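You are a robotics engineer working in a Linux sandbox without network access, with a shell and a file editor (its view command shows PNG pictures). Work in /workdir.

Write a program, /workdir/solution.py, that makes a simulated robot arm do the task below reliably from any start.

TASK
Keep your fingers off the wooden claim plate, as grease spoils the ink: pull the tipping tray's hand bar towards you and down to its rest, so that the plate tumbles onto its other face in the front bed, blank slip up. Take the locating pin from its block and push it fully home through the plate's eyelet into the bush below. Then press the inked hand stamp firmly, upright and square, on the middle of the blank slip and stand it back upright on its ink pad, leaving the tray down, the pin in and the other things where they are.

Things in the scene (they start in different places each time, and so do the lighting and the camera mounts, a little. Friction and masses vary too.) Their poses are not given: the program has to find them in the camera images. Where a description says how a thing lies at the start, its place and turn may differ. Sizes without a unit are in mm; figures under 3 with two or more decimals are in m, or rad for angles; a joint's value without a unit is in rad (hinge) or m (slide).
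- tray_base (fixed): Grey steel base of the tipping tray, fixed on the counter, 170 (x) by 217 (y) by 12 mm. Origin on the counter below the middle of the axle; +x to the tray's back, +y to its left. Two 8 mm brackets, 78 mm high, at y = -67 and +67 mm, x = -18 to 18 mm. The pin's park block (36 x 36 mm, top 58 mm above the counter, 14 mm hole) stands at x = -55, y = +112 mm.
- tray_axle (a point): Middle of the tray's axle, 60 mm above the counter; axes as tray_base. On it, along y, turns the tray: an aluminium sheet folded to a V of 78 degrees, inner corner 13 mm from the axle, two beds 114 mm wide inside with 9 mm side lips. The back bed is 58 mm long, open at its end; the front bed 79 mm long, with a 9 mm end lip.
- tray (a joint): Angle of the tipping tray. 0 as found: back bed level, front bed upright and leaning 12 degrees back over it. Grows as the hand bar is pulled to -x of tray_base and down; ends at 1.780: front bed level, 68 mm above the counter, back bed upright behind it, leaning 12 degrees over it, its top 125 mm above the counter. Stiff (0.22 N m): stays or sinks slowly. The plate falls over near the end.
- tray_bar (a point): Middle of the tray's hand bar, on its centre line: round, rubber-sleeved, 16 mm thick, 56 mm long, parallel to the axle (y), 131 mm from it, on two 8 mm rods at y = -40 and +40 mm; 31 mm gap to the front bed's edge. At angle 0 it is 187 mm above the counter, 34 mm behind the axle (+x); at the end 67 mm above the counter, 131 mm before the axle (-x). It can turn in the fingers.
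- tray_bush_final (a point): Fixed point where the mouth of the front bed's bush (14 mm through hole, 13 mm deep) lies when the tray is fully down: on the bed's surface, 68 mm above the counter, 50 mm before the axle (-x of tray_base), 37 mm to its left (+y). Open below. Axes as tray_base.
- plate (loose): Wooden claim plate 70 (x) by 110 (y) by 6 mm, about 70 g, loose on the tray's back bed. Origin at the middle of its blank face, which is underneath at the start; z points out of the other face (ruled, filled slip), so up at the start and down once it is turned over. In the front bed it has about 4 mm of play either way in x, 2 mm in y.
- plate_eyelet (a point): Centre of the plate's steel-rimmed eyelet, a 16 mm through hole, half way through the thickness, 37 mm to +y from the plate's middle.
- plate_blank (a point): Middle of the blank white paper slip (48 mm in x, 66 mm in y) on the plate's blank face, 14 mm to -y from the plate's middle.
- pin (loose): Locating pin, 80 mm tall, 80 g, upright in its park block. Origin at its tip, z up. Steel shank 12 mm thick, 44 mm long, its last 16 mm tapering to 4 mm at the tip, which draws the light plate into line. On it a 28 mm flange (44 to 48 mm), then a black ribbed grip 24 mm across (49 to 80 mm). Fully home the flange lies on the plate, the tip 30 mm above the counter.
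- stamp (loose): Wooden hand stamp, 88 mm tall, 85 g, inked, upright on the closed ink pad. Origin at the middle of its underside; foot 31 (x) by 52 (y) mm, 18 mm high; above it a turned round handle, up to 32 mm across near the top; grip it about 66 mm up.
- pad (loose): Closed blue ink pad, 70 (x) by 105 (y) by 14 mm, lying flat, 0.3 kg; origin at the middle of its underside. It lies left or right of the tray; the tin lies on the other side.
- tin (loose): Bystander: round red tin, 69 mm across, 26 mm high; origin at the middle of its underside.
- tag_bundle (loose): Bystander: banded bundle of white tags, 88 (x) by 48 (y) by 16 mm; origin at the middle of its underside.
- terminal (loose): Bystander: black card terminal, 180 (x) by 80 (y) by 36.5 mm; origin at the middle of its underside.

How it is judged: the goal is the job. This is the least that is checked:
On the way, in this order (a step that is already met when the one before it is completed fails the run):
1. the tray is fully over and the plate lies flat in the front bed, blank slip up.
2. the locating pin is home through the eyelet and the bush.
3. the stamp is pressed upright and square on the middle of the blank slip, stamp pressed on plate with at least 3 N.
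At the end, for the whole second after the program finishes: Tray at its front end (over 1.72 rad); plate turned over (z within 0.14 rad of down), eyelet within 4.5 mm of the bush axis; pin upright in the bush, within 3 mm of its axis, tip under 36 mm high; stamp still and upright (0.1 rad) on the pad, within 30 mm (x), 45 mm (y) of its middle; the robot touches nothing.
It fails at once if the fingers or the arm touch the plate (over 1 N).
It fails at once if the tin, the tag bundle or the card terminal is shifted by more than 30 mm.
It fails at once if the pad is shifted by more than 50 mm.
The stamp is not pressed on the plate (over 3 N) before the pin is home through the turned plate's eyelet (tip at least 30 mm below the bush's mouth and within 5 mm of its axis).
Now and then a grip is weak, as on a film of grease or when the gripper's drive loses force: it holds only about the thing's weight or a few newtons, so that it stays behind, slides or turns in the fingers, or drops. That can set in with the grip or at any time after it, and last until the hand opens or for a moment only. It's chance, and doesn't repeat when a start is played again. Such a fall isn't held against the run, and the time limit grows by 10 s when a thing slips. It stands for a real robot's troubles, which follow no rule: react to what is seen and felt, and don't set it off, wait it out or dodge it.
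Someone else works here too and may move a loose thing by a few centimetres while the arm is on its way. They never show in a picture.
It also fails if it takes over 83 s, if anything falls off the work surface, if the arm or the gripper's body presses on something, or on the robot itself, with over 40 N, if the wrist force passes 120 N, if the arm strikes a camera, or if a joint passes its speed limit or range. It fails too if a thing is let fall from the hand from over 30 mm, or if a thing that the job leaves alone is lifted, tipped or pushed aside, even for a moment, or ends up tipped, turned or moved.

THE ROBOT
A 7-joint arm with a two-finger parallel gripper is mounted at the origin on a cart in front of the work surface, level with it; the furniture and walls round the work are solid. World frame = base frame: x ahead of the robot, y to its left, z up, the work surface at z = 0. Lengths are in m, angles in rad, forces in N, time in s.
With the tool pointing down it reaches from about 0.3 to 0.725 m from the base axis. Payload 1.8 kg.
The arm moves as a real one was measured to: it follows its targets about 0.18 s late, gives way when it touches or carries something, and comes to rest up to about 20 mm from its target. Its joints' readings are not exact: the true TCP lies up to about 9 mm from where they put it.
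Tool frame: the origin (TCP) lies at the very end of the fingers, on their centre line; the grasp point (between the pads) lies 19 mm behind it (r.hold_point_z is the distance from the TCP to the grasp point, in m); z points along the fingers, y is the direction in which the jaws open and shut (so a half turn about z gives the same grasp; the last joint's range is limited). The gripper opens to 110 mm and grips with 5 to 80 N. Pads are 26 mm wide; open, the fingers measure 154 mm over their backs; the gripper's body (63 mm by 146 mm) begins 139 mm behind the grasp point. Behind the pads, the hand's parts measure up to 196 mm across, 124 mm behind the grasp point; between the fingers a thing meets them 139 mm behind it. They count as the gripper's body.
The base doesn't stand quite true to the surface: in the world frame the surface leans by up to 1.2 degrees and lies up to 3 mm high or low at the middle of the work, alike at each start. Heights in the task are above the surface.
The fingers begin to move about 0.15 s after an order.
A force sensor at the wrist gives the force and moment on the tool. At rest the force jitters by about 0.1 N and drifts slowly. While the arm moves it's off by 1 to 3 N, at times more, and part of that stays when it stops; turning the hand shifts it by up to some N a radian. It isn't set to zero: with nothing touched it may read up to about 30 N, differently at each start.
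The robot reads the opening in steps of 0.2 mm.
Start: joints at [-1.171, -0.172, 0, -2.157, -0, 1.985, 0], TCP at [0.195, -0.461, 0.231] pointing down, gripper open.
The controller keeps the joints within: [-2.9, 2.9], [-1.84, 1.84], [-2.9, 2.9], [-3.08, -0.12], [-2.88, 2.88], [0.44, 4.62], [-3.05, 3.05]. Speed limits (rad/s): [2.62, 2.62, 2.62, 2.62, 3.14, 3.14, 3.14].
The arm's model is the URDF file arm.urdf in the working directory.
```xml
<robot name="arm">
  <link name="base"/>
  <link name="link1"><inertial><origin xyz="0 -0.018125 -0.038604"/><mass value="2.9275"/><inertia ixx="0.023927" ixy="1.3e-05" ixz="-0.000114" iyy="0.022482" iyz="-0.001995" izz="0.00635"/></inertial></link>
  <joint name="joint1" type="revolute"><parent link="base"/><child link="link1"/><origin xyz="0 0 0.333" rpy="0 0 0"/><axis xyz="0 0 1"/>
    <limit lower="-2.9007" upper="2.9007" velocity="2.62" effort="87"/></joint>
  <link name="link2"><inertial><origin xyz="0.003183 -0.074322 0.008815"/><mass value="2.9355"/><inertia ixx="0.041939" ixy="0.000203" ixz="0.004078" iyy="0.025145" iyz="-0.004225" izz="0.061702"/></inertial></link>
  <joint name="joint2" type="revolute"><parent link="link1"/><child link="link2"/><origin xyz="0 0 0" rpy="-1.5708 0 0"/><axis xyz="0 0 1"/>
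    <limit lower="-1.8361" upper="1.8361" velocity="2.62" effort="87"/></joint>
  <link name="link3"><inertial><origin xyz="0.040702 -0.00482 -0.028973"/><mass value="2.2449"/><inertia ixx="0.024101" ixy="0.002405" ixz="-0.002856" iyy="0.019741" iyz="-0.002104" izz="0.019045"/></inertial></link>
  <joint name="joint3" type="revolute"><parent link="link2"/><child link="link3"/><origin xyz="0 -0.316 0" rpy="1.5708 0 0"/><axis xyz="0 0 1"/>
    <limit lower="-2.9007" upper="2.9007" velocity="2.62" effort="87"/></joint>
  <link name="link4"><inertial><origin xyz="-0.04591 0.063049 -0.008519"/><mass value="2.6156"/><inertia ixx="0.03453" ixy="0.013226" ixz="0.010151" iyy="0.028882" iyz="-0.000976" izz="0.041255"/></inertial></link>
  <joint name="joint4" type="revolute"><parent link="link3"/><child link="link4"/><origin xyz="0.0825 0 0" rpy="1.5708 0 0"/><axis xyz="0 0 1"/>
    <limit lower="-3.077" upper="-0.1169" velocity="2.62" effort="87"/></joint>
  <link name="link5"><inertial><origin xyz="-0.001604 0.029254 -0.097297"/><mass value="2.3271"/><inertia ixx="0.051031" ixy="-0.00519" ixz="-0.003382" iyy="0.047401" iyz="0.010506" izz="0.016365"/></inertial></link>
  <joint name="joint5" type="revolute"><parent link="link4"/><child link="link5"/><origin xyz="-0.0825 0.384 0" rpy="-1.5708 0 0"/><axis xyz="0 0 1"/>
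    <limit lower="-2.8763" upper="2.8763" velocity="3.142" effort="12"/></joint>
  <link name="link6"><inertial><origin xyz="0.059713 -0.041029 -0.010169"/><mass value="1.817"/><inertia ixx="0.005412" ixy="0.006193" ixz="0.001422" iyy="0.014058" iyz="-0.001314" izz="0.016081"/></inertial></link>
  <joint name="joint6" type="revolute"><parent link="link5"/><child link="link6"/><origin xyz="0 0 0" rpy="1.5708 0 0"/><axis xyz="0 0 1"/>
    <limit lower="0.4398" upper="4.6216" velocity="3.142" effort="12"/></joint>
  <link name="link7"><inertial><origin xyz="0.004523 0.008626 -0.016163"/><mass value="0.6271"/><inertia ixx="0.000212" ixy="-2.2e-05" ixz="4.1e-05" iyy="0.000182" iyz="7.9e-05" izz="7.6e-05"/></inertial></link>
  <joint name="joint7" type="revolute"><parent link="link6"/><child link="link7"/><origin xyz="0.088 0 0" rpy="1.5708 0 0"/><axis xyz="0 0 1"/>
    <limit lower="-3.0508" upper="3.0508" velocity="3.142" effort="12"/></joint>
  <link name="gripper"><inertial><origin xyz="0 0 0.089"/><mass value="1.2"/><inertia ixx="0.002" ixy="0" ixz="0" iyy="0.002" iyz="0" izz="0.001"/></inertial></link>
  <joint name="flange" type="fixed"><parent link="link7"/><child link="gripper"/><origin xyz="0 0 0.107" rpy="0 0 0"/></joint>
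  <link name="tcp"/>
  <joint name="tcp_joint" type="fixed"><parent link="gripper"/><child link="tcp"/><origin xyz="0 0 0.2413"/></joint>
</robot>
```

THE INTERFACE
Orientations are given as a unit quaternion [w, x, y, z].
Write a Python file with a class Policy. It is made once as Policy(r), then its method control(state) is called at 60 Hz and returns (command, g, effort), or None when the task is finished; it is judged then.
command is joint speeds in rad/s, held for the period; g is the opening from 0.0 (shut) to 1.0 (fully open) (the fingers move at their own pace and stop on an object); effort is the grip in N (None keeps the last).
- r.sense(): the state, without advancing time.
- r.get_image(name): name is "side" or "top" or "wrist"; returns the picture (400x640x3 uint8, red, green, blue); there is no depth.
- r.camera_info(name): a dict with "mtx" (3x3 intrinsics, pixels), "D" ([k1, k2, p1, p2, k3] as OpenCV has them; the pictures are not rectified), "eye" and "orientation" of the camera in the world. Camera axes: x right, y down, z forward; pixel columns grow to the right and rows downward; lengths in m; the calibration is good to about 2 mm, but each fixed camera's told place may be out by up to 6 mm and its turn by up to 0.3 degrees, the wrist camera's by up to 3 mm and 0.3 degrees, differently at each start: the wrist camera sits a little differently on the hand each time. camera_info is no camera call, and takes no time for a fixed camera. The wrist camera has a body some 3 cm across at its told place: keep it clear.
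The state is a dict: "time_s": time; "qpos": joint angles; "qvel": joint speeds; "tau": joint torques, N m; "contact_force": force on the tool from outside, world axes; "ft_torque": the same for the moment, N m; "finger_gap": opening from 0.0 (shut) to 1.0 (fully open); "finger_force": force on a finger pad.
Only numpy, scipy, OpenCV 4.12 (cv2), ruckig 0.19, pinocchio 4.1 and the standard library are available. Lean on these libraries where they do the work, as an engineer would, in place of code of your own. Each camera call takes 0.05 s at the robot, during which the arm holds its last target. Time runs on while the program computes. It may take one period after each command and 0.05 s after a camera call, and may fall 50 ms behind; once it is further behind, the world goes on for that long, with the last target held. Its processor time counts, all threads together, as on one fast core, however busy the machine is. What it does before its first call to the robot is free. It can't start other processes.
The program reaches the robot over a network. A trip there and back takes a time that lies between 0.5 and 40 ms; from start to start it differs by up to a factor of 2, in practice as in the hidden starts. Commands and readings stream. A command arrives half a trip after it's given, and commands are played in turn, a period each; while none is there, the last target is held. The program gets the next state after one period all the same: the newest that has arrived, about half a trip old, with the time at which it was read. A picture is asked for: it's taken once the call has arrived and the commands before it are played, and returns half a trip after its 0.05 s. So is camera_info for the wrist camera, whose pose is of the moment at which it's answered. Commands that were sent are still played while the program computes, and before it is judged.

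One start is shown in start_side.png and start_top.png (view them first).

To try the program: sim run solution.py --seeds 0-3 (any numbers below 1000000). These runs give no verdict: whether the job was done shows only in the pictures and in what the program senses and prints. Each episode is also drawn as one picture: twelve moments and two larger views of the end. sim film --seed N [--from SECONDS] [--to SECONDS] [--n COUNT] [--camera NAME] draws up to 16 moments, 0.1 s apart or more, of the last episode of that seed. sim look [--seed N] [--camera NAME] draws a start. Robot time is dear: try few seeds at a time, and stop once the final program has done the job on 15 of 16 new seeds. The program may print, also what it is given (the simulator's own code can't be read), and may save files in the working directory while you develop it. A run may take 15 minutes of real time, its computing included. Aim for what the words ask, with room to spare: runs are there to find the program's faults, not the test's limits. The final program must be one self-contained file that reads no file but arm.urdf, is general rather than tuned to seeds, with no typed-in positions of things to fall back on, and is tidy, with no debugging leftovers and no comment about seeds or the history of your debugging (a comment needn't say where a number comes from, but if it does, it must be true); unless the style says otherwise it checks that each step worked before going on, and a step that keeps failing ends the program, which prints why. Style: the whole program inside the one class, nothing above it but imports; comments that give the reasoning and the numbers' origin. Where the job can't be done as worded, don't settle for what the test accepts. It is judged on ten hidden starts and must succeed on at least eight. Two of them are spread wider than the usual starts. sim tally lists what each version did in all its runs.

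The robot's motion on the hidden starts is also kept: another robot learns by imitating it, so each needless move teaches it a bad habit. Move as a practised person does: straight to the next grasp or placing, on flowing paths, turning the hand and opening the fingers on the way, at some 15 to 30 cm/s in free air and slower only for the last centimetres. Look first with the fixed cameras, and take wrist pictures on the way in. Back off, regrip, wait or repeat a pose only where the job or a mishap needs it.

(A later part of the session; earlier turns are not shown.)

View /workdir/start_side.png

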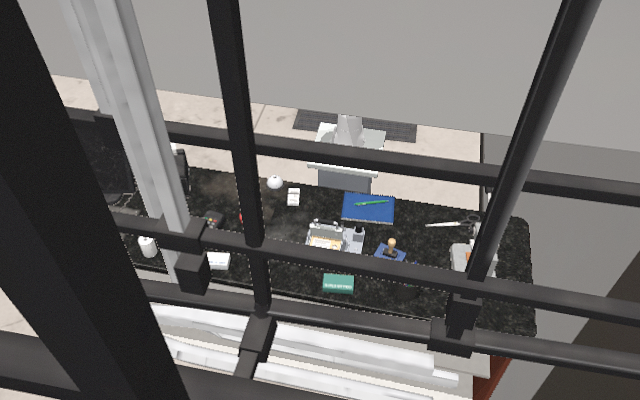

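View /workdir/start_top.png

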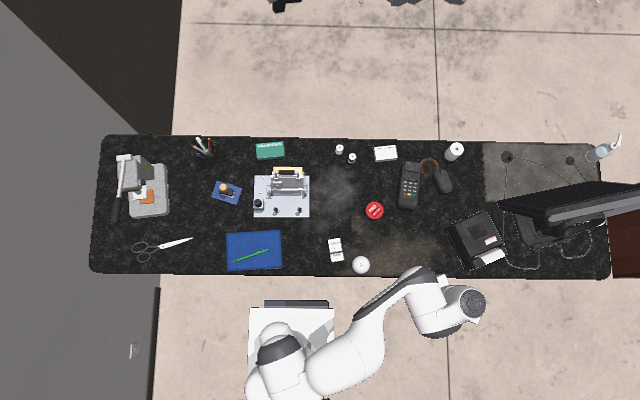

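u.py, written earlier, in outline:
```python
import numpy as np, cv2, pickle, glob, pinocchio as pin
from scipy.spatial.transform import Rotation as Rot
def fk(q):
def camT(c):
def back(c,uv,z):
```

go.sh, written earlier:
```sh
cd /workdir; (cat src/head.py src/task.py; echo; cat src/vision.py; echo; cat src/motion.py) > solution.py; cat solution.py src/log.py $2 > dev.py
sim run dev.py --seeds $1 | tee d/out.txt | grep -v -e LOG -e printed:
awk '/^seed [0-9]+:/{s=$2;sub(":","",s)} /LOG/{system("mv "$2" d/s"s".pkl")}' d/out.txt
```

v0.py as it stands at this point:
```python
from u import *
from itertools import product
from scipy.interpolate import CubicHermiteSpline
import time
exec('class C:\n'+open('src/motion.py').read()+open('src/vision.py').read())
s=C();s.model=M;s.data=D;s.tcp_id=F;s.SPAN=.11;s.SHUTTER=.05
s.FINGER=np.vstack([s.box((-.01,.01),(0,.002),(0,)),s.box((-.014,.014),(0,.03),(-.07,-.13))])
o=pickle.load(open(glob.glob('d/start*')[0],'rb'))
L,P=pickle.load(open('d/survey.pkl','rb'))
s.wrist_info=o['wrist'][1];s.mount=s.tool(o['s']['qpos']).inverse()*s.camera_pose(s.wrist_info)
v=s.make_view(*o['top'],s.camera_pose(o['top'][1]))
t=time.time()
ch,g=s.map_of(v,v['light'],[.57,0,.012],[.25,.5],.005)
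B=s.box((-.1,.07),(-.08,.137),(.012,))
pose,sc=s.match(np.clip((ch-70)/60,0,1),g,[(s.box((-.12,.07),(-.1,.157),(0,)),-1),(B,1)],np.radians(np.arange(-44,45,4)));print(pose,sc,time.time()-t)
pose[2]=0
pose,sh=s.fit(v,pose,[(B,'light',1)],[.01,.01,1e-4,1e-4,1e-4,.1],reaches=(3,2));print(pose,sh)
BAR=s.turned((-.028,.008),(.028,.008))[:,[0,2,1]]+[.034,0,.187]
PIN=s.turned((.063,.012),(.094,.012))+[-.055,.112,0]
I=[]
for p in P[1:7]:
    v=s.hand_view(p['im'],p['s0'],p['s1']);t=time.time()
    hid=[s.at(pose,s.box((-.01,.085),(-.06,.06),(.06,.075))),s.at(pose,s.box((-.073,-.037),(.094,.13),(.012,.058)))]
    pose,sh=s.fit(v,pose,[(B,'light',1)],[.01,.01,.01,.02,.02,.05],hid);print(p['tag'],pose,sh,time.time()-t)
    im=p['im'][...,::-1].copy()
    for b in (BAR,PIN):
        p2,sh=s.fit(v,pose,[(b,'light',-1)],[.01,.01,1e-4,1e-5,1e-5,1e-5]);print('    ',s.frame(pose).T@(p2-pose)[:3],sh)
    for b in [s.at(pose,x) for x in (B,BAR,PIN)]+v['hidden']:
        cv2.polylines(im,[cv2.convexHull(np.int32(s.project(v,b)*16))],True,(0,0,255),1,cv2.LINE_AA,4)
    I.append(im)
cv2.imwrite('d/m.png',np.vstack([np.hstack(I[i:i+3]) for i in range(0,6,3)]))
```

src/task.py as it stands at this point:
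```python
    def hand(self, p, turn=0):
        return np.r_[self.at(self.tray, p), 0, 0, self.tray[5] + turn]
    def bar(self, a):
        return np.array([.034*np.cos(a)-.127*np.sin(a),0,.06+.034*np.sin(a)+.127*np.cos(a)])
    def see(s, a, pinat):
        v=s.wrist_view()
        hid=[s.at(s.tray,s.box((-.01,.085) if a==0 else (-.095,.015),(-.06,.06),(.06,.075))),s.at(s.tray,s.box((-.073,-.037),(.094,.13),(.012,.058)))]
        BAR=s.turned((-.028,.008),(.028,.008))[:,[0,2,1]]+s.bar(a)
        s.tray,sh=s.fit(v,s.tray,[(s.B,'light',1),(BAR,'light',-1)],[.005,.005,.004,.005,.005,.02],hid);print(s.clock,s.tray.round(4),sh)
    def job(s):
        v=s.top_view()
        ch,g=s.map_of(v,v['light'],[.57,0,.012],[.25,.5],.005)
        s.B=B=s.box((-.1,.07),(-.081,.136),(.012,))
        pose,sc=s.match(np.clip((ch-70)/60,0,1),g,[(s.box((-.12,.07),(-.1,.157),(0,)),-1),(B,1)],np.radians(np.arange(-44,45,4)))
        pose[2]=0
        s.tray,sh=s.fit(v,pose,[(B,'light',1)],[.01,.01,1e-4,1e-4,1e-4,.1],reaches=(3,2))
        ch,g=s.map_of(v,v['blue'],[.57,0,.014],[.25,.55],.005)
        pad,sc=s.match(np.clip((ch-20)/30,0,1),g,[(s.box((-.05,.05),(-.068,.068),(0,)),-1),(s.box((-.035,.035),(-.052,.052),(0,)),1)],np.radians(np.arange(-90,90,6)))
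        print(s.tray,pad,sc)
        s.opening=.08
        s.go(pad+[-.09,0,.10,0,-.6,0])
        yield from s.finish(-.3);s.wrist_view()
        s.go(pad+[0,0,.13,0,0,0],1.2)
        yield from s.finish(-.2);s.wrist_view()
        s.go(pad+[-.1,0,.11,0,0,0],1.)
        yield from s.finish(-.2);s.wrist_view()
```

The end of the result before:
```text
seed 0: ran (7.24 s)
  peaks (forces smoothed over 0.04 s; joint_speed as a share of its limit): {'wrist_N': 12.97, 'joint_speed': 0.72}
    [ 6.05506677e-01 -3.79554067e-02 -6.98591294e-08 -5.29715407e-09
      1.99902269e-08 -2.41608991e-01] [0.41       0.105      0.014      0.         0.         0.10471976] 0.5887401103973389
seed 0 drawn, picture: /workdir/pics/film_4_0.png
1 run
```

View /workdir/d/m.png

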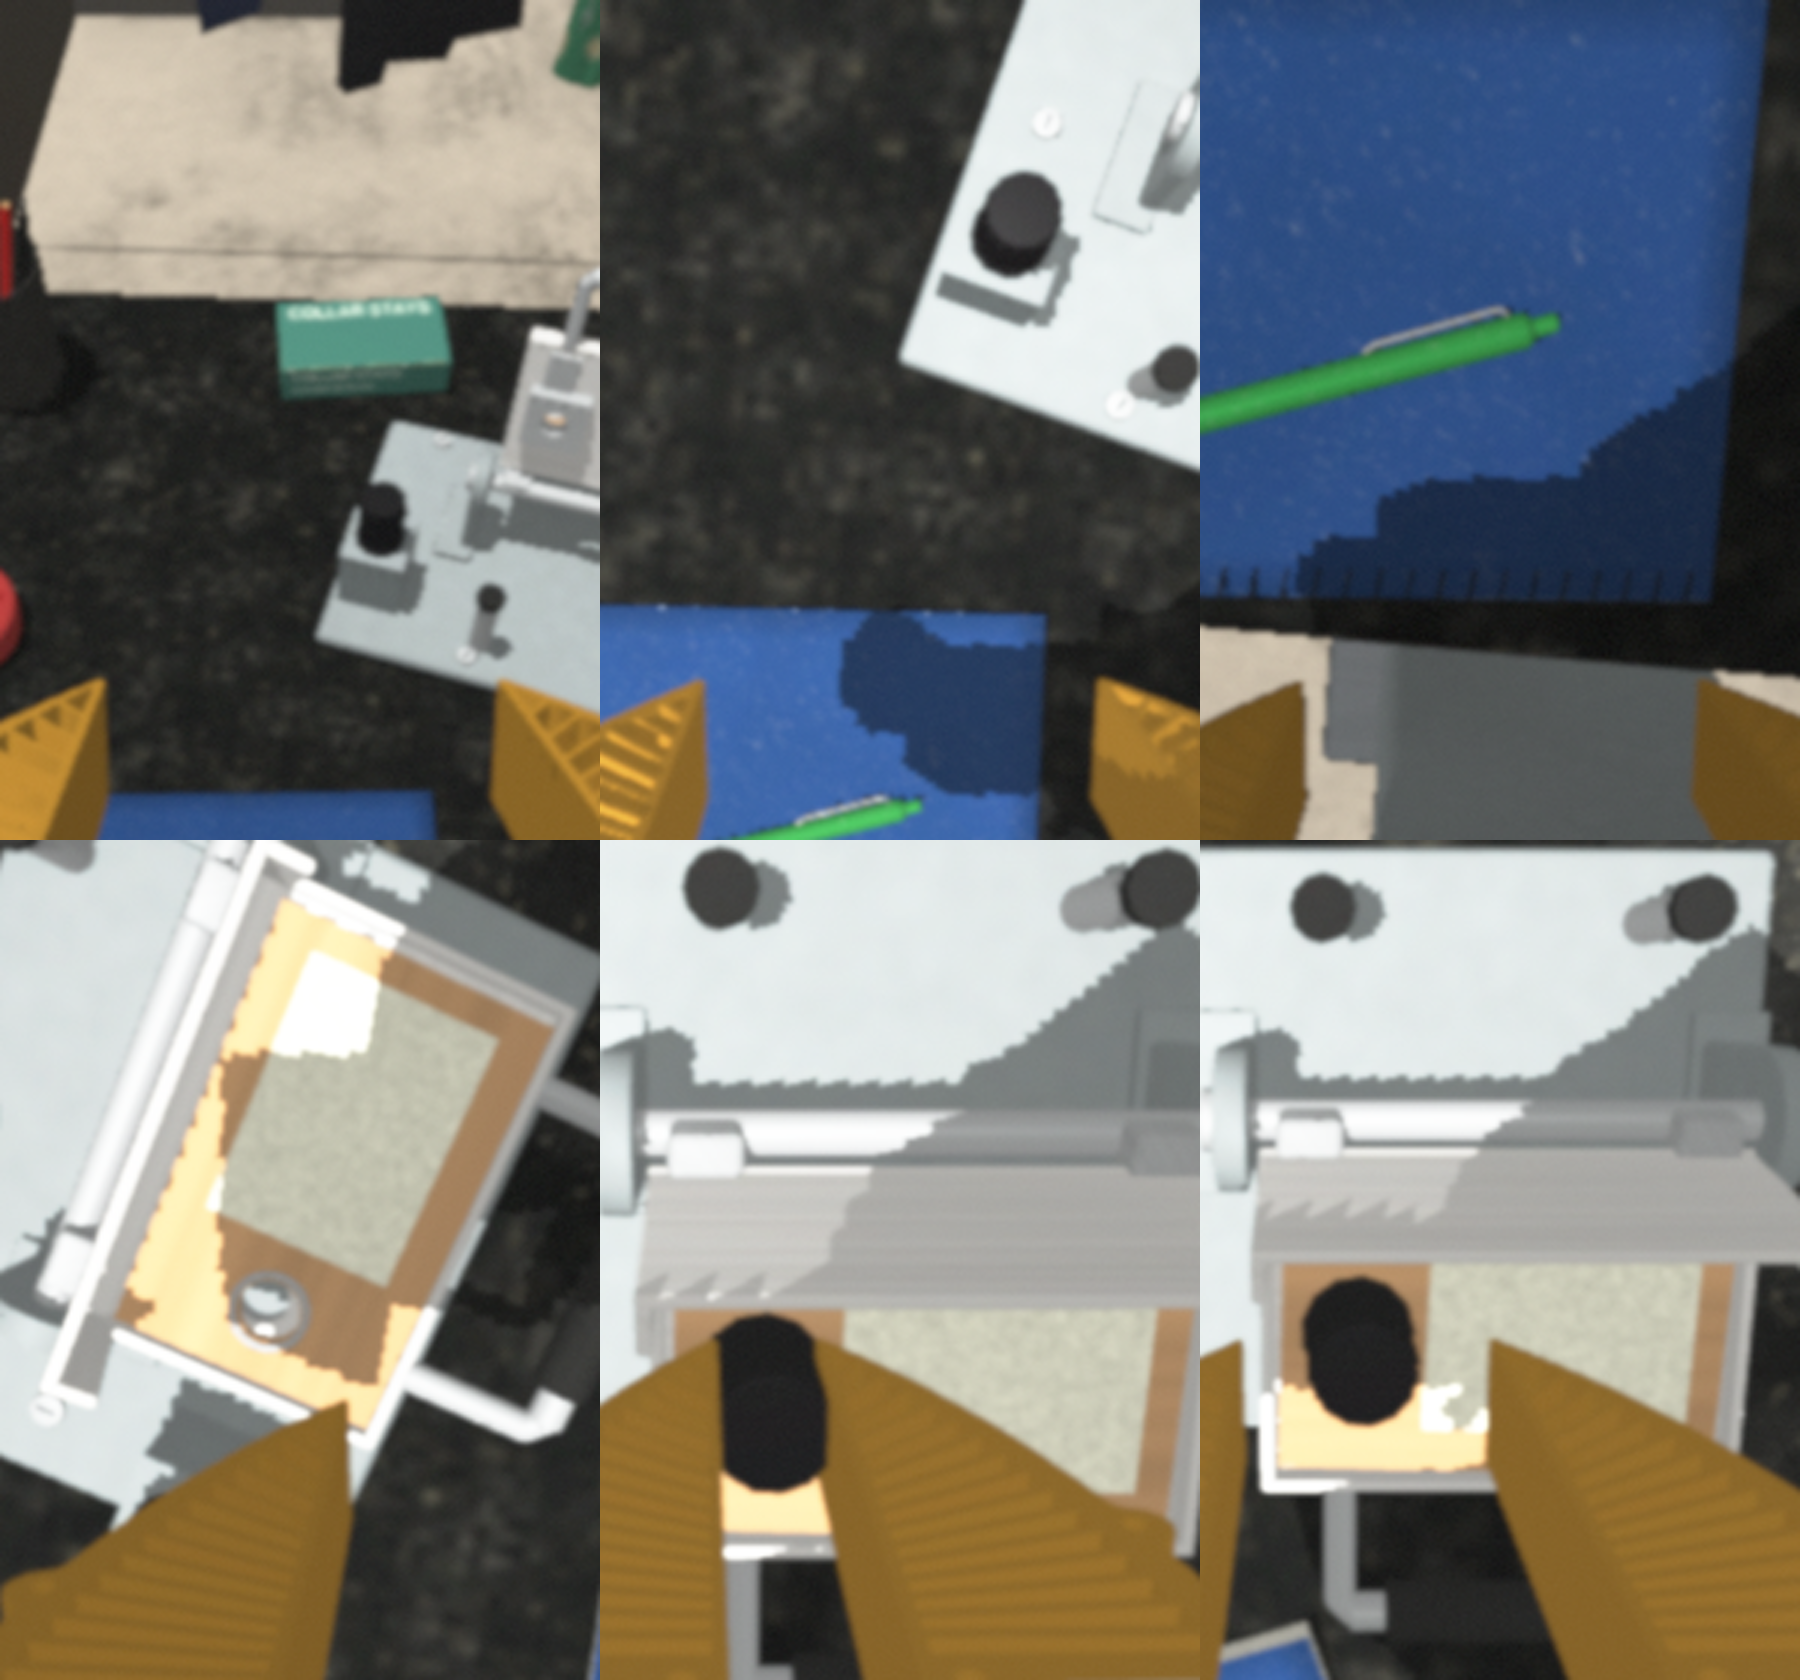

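```bash
cd /workdir; cat > /tmp/fp.py <<'E'
    def fp(s,v):
        ch,g=s.map_of(v,v['blue'],[.57,0,.014],[.3,.55],.005)
        m=np.uint8(ch>18);n,lab,st,_=cv2.connectedComponentsWithStats(m);m[st[lab,4]*.005**2>1.6*.07*.105]=0
        return s.match(np.float32(m),g,[(s.box((-.05,.05),(-.068,.068),(0,)),-1),(s.box((-.035,.035),(-.052,.052),(0,)),1),(s.box((-.018,.018),(-.03,.03),(0,)),0)],np.radians(np.arange(-90,90,6)))
E
head -10 v0.py | sed "s#+open('src/vision.py').read()#+open('src/vision.py').read()+open('/tmp/fp.py').read()#" > v1.py; cat >> v1.py <<'E'
for k in range(3,27):
    im=cv2.imread('pics/look_%d.png'%k)[...,::-1].copy();v=s.make_view(im,o['top'][1],s.camera_pose(o['top'][1]))
    ch,g=s.map_of(v,v['light'],[.57,0,.012],[.25,.5],.005)
    B=s.box((-.1,.07),(-.08,.137),(.012,))
    pose,sc=s.match(np.clip((ch-70)/60,0,1),g,[(s.box((-.12,.07),(-.1,.157),(0,)),-1),(B,1)],np.radians(np.arange(-44,45,4)))
    p,c=s.fp(v);print(k-3,pose[[0,1,5]],round(sc,2),p[[0,1,5]],round(c,2))
E
python3 v1.py
```

```text
0 [ 0.605  -0.04   -0.2793] 0.88 [ 0.545  -0.29   -0.2094] 0.83
1 [0.67   0.03   0.2094] 0.85 [0.575  0.35   0.3142] 0.84
2 [ 0.63   -0.11   -0.1396] 0.87 [ 0.47   -0.32   -0.5236] 0.85
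3 [ 0.65   -0.105   0.0698] 0.89 [ 0.57   0.39  -0.733] 0.82
4 [ 0.595   0.12   -0.2094] 0.89 [0.47  0.385 0.   ] 0.83
5 [ 0.595   0.095  -0.0698] 0.89 [ 0.62   -0.315   0.2094] 0.78
6 [ 0.605   0.     -0.0698] 0.88 [ 0.535  -0.25    0.8378] 0.89
7 [ 0.625   0.1    -0.1396] 0.88 [0.53  0.385 0.   ] 0.9
8 [0.585  0.155  0.1396] 0.89 [0.505  0.365  1.2566] 0.85
9 [0.63   0.     0.1396] 0.84 [ 0.515  -0.255  -0.1047] 0.86
10 [ 0.595  -0.095  -0.1396] 0.86 [ 0.515   0.4    -0.4189] 0.88
11 [ 0.56   -0.08   -0.2094] 0.85 [ 0.62    0.23   -1.2566] 0.84
12 [ 0.605   0.115  -0.2094] 0.9 [ 0.525  -0.235  -0.2094] 0.8
13 [ 0.62    0.155  -0.1396] 0.89 [ 0.465  -0.365  -0.3142] 0.84
14 [ 0.53   -0.09    0.2094] 0.88 [0.56   0.31   0.8378] 0.8
15 [ 0.61    0.035  -0.2094] 0.87 [ 0.545  0.325 -0.733] 0.85
16 [ 0.59   -0.11   -0.0698] 0.84 [ 0.605  -0.295  -1.1519] 0.83
17 [ 0.615  -0.14   -0.0698] 0.86 [ 0.55    0.375  -0.3142] 0.87
18 [ 0.565  -0.065  -0.2094] 0.87 [ 0.5     0.395  -0.2094] 0.78
19 [ 0.6    -0.025  -0.2094] 0.83 [0.515  0.36   1.1519] 0.8
20 [ 0.61   -0.025   0.0698] 0.83 [ 0.665  -0.265  -0.4189] 0.8
21 [ 0.62    0.115  -0.2094] 0.87 [ 0.43   -0.31    1.4661] 0.88
22 [ 0.615  -0.045   0.0698] 0.85 [ 0.565   0.39   -0.1047] 0.78
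23 [ 0.63   -0.05   -0.2094] 0.86 [ 0.59   -0.27    0.6283] 0.82
```

```bash
cd /workdir; python3 - <<'E'
t=open('src/task.py').read()
t=t.replace("        print(s.tray,pad,sc)","        pad,sc=s.fp(v);print(pad,sc)")
open('src/task.py','w').write(open('/tmp/fp.py').read()+t)
E
bash go.sh 0; cp d/s0.pkl d/sB.pkl; python3 -c "
from u import *
P=pickle.load(open('d/s0.pkl','rb'))['P']
z=lambda p,x,y:cv2.resize(p['im'][y:y+280,x:x+160,::-1],None,fx=4,fy=4,interpolation=cv2.INTER_CUBIC)
cv2.imwrite('d/m.png',np.hstack([z(p,265,0) for p in P[1:]]))"
```

View /workdir/d/m.png

```text
seed 0: ran (5.94 s)
  peaks (forces smoothed over 0.04 s; joint_speed as a share of its limit): {'wrist_N': 2.27, 'joint_speed': 0.73}
    [ 0.545      -0.29        0.014       0.          0.         -0.20943951] 0.8276093006134033
seed 0 drawn, picture: /workdir/pics/film_5_0.png
1 run
```

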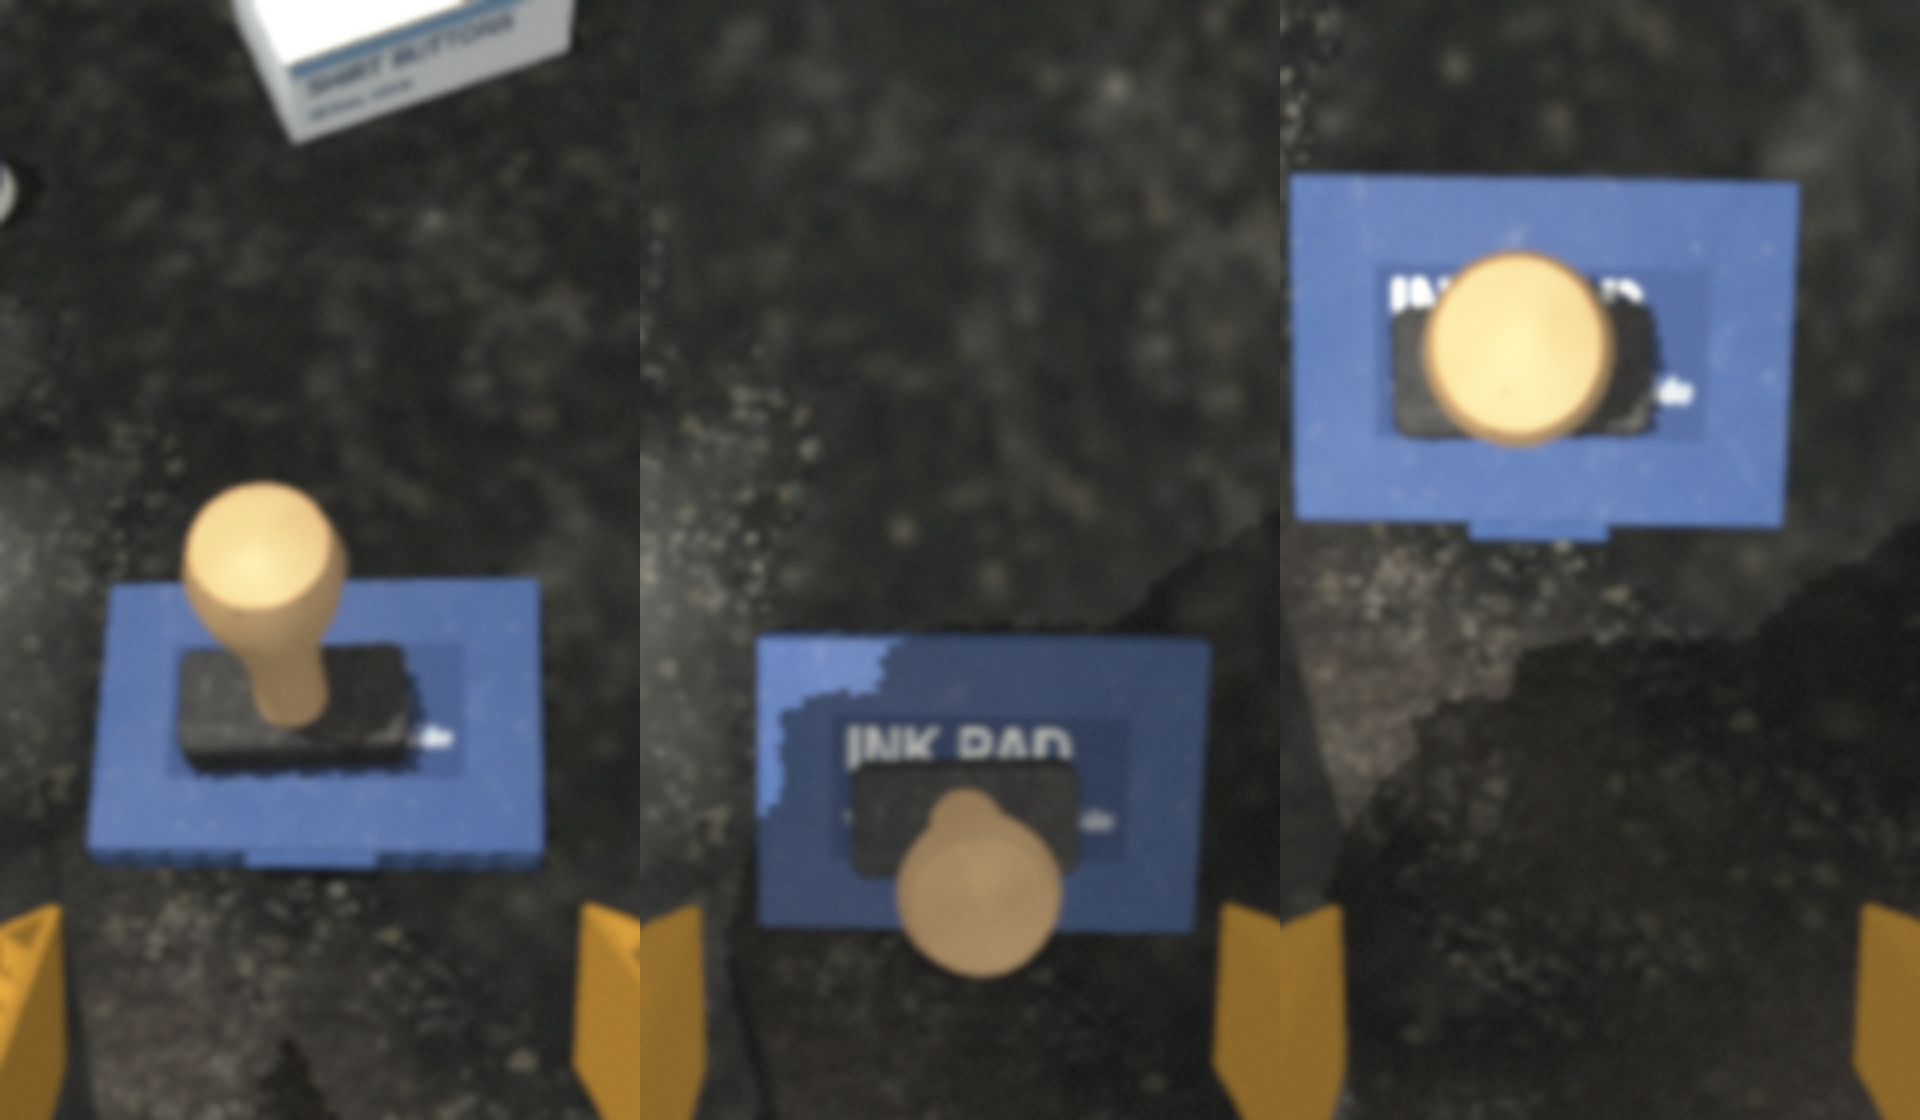

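```bash
cd /workdir; head -10 v0.py > v2.py; cat >> v2.py <<'E'
R=pickle.load(open('d/sB.pkl','rb'))
PAD=s.box((-.035,.035),(-.0525,.0525),(.007,.014))
KNOB=s.turned((.052,.009),(.058,.0122),(.066,.015),(.075,.016),(.082,.014),(.086,.0095),(.088,.003))
NECK=s.turned((.018,.008),(.055,.008))
FOOT=np.vstack([s.box((-.0155,.0155),(-.022,.022),(.003,.016)),s.box((-.012,.012),(-.026,.026),(.003,.016))])
I=[];pad=np.array([.55,-.295,0,0,0,-.21]);st=pad+[0,0.004,.014,0,0,0]
for p in R['P'][1:]:
    v=s.hand_view(p['im'],p['s0'],p['s1'])
    pad,sh=s.fit(v,pad,[(PAD,'blue',1)],[.02,.02,.005,1e-4,1e-4,.1],[s.at(st,KNOB)]);print(pad,sh)
    st[2]=pad[2]+.014
    st,sh=s.fit(v,st,[(KNOB,'wood',1)],[.02,.02,.0001,1e-4,1e-4,1e-4],reaches=(14,6,3));print(' k',st,sh)
    print(' kz',*s.fit(v,st,[(KNOB,'wood',1)],[.02,.02,.05,1e-4,1e-4,1e-4]))
    for l in ['blue','light']:
        f,sh=s.fit(v,st,[(FOOT,l,-1)],[.005,.005,.0001,1e-4,1e-4,.2],[s.at(st,KNOB),s.at(st,NECK)],reaches=(5,3));print(' f',f,sh)
    im=cv2.resize(p['im'][...,::-1],None,fx=4,fy=4,interpolation=cv2.INTER_CUBIC)
    for b in [s.at(pad,PAD),s.at(st,KNOB),s.at(st,NECK),s.at(f,FOOT)]:
        cv2.polylines(im,[cv2.convexHull(np.int32((s.project(v,b)*4+1.5)*16))],True,(0,0,255),1,cv2.LINE_AA,4)
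    I.append(im[150:1000,1060:1700])
cv2.imwrite('d/m.png',np.hstack(I))
R=pickle.load(open('d/sA.pkl','rb'))
SLIP=s.box((-.024,.024),(-.033,.033),(0,));PL=s.box((-.035,.035),(-.041,.069),(0,))
for n in range(5,15):
    p=R['P'][n];tray=R['F'][n][3];v=s.hand_view(p['im'],p['s0'],p['s1'])
    g=np.r_[s.at(tray,[-.05,-.014,.074]),tray[3:]]
    bed=np.vstack([s.box((-.012,-.005),(-.06,.06),(.068,)),s.box((-.024,-.017),(-.06,.06),(.125,))])
    f,sh=s.fit(v,g,[(SLIP,'wood',-1),(PL,'wood',1)],[.005,.005,.003,1e-4,1e-4,.03],[s.at(tray,bed)],reaches=(7,4,3));print(n,s.frame(tray).T@(f-g)[:3],(f-g)[5].round(3),sh)
B=s.box((-.1,.07),(-.081,.136),(.012,))
for sh in [0,.025,.05,.07]:
  s.SHUTTER=sh;print(sh)
  for n in [1,2,3,7,8,9,11,12]:
    p=R['P'][n];tray=R['F'][n][3];v=s.hand_view(p['im'],p['s0'],p['s1']);print('  ',n,s.fit(v,tray,[(B,'light',1)],[.02,.02,.01,1e-4,1e-4,.1],reaches=(14,6,3))[0][[0,1,2,5]],end='')
  print()
E
python3 v2.py
```

View /workdir/d/m.png

```text
[ 0.5385 -0.2993  0.002  -0.     -0.     -0.2217] [0.9815]
 k [ 0.5381 -0.2945  0.016   0.     -0.     -0.21  ] [0.6304]
 kz [ 0.5448 -0.2947  0.0056  0.     -0.     -0.21  ] [0.8182]
 f [ 0.5398 -0.2956  0.016   0.     -0.     -0.1874] [0.766]
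 f [ 0.5393 -0.2951  0.016   0.     -0.     -0.1945] [0.6383]
[ 0.5442 -0.3021  0.0045 -0.     -0.     -0.2252] [0.9907]
 k [ 0.5419 -0.2969  0.0185  0.     -0.     -0.21  ] [0.8]
 kz [ 0.5392 -0.297   0.0109  0.     -0.     -0.21  ] [0.8864]
 f [ 0.5446 -0.2976  0.0185  0.     -0.     -0.2055] [0.814]
 f [ 0.5375 -0.2966  0.0185  0.     -0.     -0.1941] [0.8571]
[ 0.5431 -0.3015  0.0035 -0.     -0.     -0.2268] [0.9155]
 k [ 0.5396 -0.296   0.0175  0.     -0.     -0.21  ] [0.566]
 kz [ 0.5412 -0.2964  0.0047  0.     -0.     -0.21  ] [0.9]
 f [ 0.542  -0.2972  0.0175  0.     -0.     -0.2184] [0.8049]
 f [ 0.5384 -0.2966  0.0175  0.     -0.     -0.1846] [0.525]
5 [-0.0038  0.0005  0.0037] 0.001 [0.9357 0.7766]
6 [-0.0034  0.001   0.0033] 0.0 [0.9906 0.9494]
7 [-0.003   0.0015  0.0028] 0.001 [0.9906 1.    ]
8 [-0.003   0.0017  0.004 ] -0.001 [1. 1.]
9 [-0.003   0.0019  0.004 ] 0.006 [1.     0.9848]
10 [-0.0031  0.0019  0.0037] 0.001 [1.     0.9457]
11 [-0.0039  0.0014  0.0024] 0.004 [1.     0.7213]
12 [-0.0042  0.0013  0.0017] 0.002 [1.     0.7805]
13 [-0.004   0.0001  0.0006] -0.02 [0.9565 0.8421]
14 [-0.0028  0.0011  0.0021] -0.015 [0.8571 0.8983]
0
   1 [ 0.6208 -0.0354  0.0022 -0.261 ]   2 [ 0.6165 -0.0367  0.0028 -0.2522]   3 [ 0.6093 -0.0448 -0.0033 -0.2449]   7 [ 0.617  -0.0274  0.0036 -0.1602]   8 [ 0.6124 -0.0387  0.0264 -0.1869]   9 [ 0.6078 -0.042  -0.0028 -0.2356]   11 [ 0.6054 -0.0514  0.0023 -0.2409]   12 [ 0.6063 -0.0438  0.002  -0.2428]
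0.025
   1 [ 0.6141 -0.0401  0.0021 -0.2526]   2 [ 0.613  -0.0404  0.0029 -0.248 ]   3 [ 0.6092 -0.0444 -0.0001 -0.2444]   7 [ 0.6127 -0.0339  0.0037 -0.2004]   8 [ 0.6122 -0.0391  0.0024 -0.2126]   9 [ 0.6073 -0.0421  0.0005 -0.2383]   11 [ 0.6061 -0.0473  0.0024 -0.2413]   12 [ 0.6064 -0.0435  0.0021 -0.2423]
0.05
   1 [ 0.6074 -0.0447  0.0019 -0.2442]   2 [ 0.609  -0.0445  0.0029 -0.2432]   3 [ 0.6093 -0.044   0.0027 -0.2437]   7 [ 0.6082 -0.0403  0.0037 -0.2403]   8 [ 0.6072 -0.0419  0.0024 -0.2412]   9 [ 0.6068 -0.0422  0.0031 -0.2422]   11 [ 0.6068 -0.0428  0.0026 -0.2416]   12 [ 0.6066 -0.0431  0.0024 -0.2417]
0.07
   1 [ 0.6022 -0.0484  0.0019 -0.2377]   2 [ 0.6054 -0.0483  0.0028 -0.2391]   3 [ 0.6094 -0.0438  0.0045 -0.2432]   7 [ 0.6045 -0.0455  0.0037 -0.2718]   8 [ 0.603  -0.0443  0.0024 -0.2655]   9 [ 0.6064 -0.0424  0.005  -0.2467]   11 [ 0.6075 -0.0391  0.0027 -0.2419]   12 [ 0.6065 -0.0427  0.0026 -0.2412]
```

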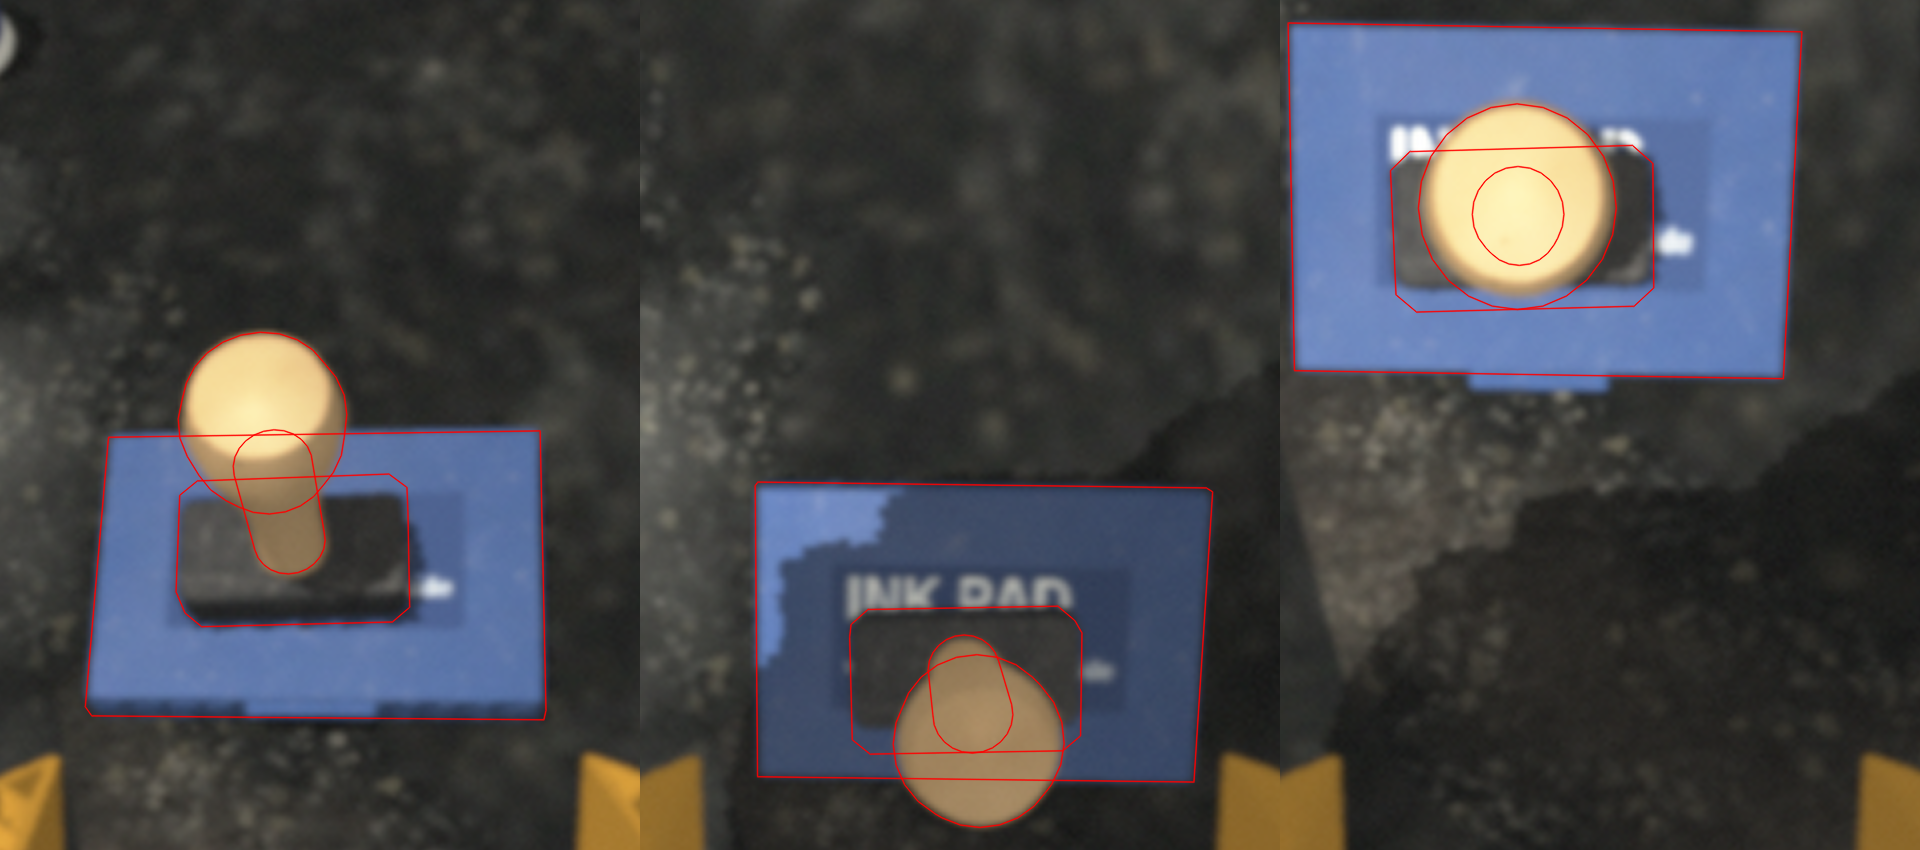

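```bash
cd /workdir; python3 -c "
from u import *
L,P=pickle.load(open('d/survey.pkl','rb'))
a=[l for l in L if l['time_s']>19.5]
for l in a[::8]:print(round(l['time_s'],2),fk(l['qpos'])[:3,3],l['contact_force']-a[0]['contact_force'],l['ft_torque']-a[0]['ft_torque'])
c=P[9]['b'];print(back(c,[[240,75],[278,270]],.02))
def tri(i,u,j,w):
  A=np.zeros((3,3));b=np.zeros(3)
  for k,p in((i,u),(j,w)):
    c=P[k]['b'];d=back(c,[p],0)[0]-c['eye'];d/=np.linalg.norm(d);N=np.eye(3)-np.outer(d,d);A+=N;b+=N@c['eye']
  return np.linalg.solve(A,b)
print(tri(7,[52,213],9,[172,246]),tri(7,[322,66],8,[310,42]))
"; sim film --seed 0 --n 2 | tail -1
```

View /workdir/pics/film_2_0.png

```text
19.51 [0.5979 0.2997 0.1217] [0. 0. 0.] [0. 0. 0.]
19.69 [0.5979 0.2997 0.1217] [0.0585 0.0918 0.0009] [-0.0114  0.0016 -0.0065]
19.82 [0.5979 0.2997 0.1217] [-0.0548  0.0926  0.0126] [-0.0036  0.0161 -0.0086]
19.96 [0.5978 0.2998 0.1217] [ 0.1468 -0.2657  0.3183] [-0.0333 -0.0132 -0.011 ]
20.09 [0.5966 0.3035 0.1222] [ 0.7222 -1.3558 -0.6173] [-0.1257  0.0197 -0.002 ]
20.23 [0.5961 0.3185 0.1243] [-1.4054 -1.1274 -0.1205] [-0.1734  0.0606 -0.0012]
20.36 [0.5968 0.3458 0.126 ] [-1.3678 -1.3462 -0.642 ] [-0.1115  0.0507  0.0131]
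20.49 [0.595 0.378 0.126] [-1.8337  0.1382 -0.0494] [-0.0104  0.094   0.0051]
20.62 [0.5933 0.4088 0.1253] [ 0.5125 -0.3246 -1.1193] [ 0.0628  0.0919 -0.0006]
20.76 [0.5931 0.4327 0.1241] [-1.9442 -0.7958 -0.3196] [-0.388   0.2527  0.1306]
20.89 [0.5944 0.4317 0.1236] [-1.5498 -6.7751  0.7512] [-1.5906  0.518   0.2364]
21.02 [0.5967 0.4318 0.1227] [-1.8578 -6.6668  1.2733] [-1.7267  0.4759  0.2557]
21.16 [0.5975 0.4319 0.1223] [-1.8744 -7.1425  1.4409] [-1.7841  0.5339  0.2942]
21.29 [0.5974 0.4318 0.1224] [-1.8068 -6.8367  1.0573] [-1.7782  0.4794  0.2687]
21.43 [0.5974 0.4318 0.1224] [-1.8208 -6.8646  1.1489] [-1.7819  0.4949  0.2553]
21.56 [0.5974 0.4318 0.1224] [-1.9055 -6.8878  1.1851] [-1.7876  0.4947  0.268 ]
21.69 [0.5974 0.4318 0.1224] [-1.9018 -6.8794  1.2111] [-1.7787  0.5006  0.2634]
21.82 [0.5974 0.4318 0.1224] [-1.8049 -6.9074  1.1522] [-1.7871  0.4976  0.2676]
[[0.7032 0.5118 0.02  ]
 [0.5315 0.4845 0.02  ]]
[0.5976 0.535  0.1291] [0.7045 0.3164 0.188 ]
picture: /workdir/pics/part_0_0.png
```

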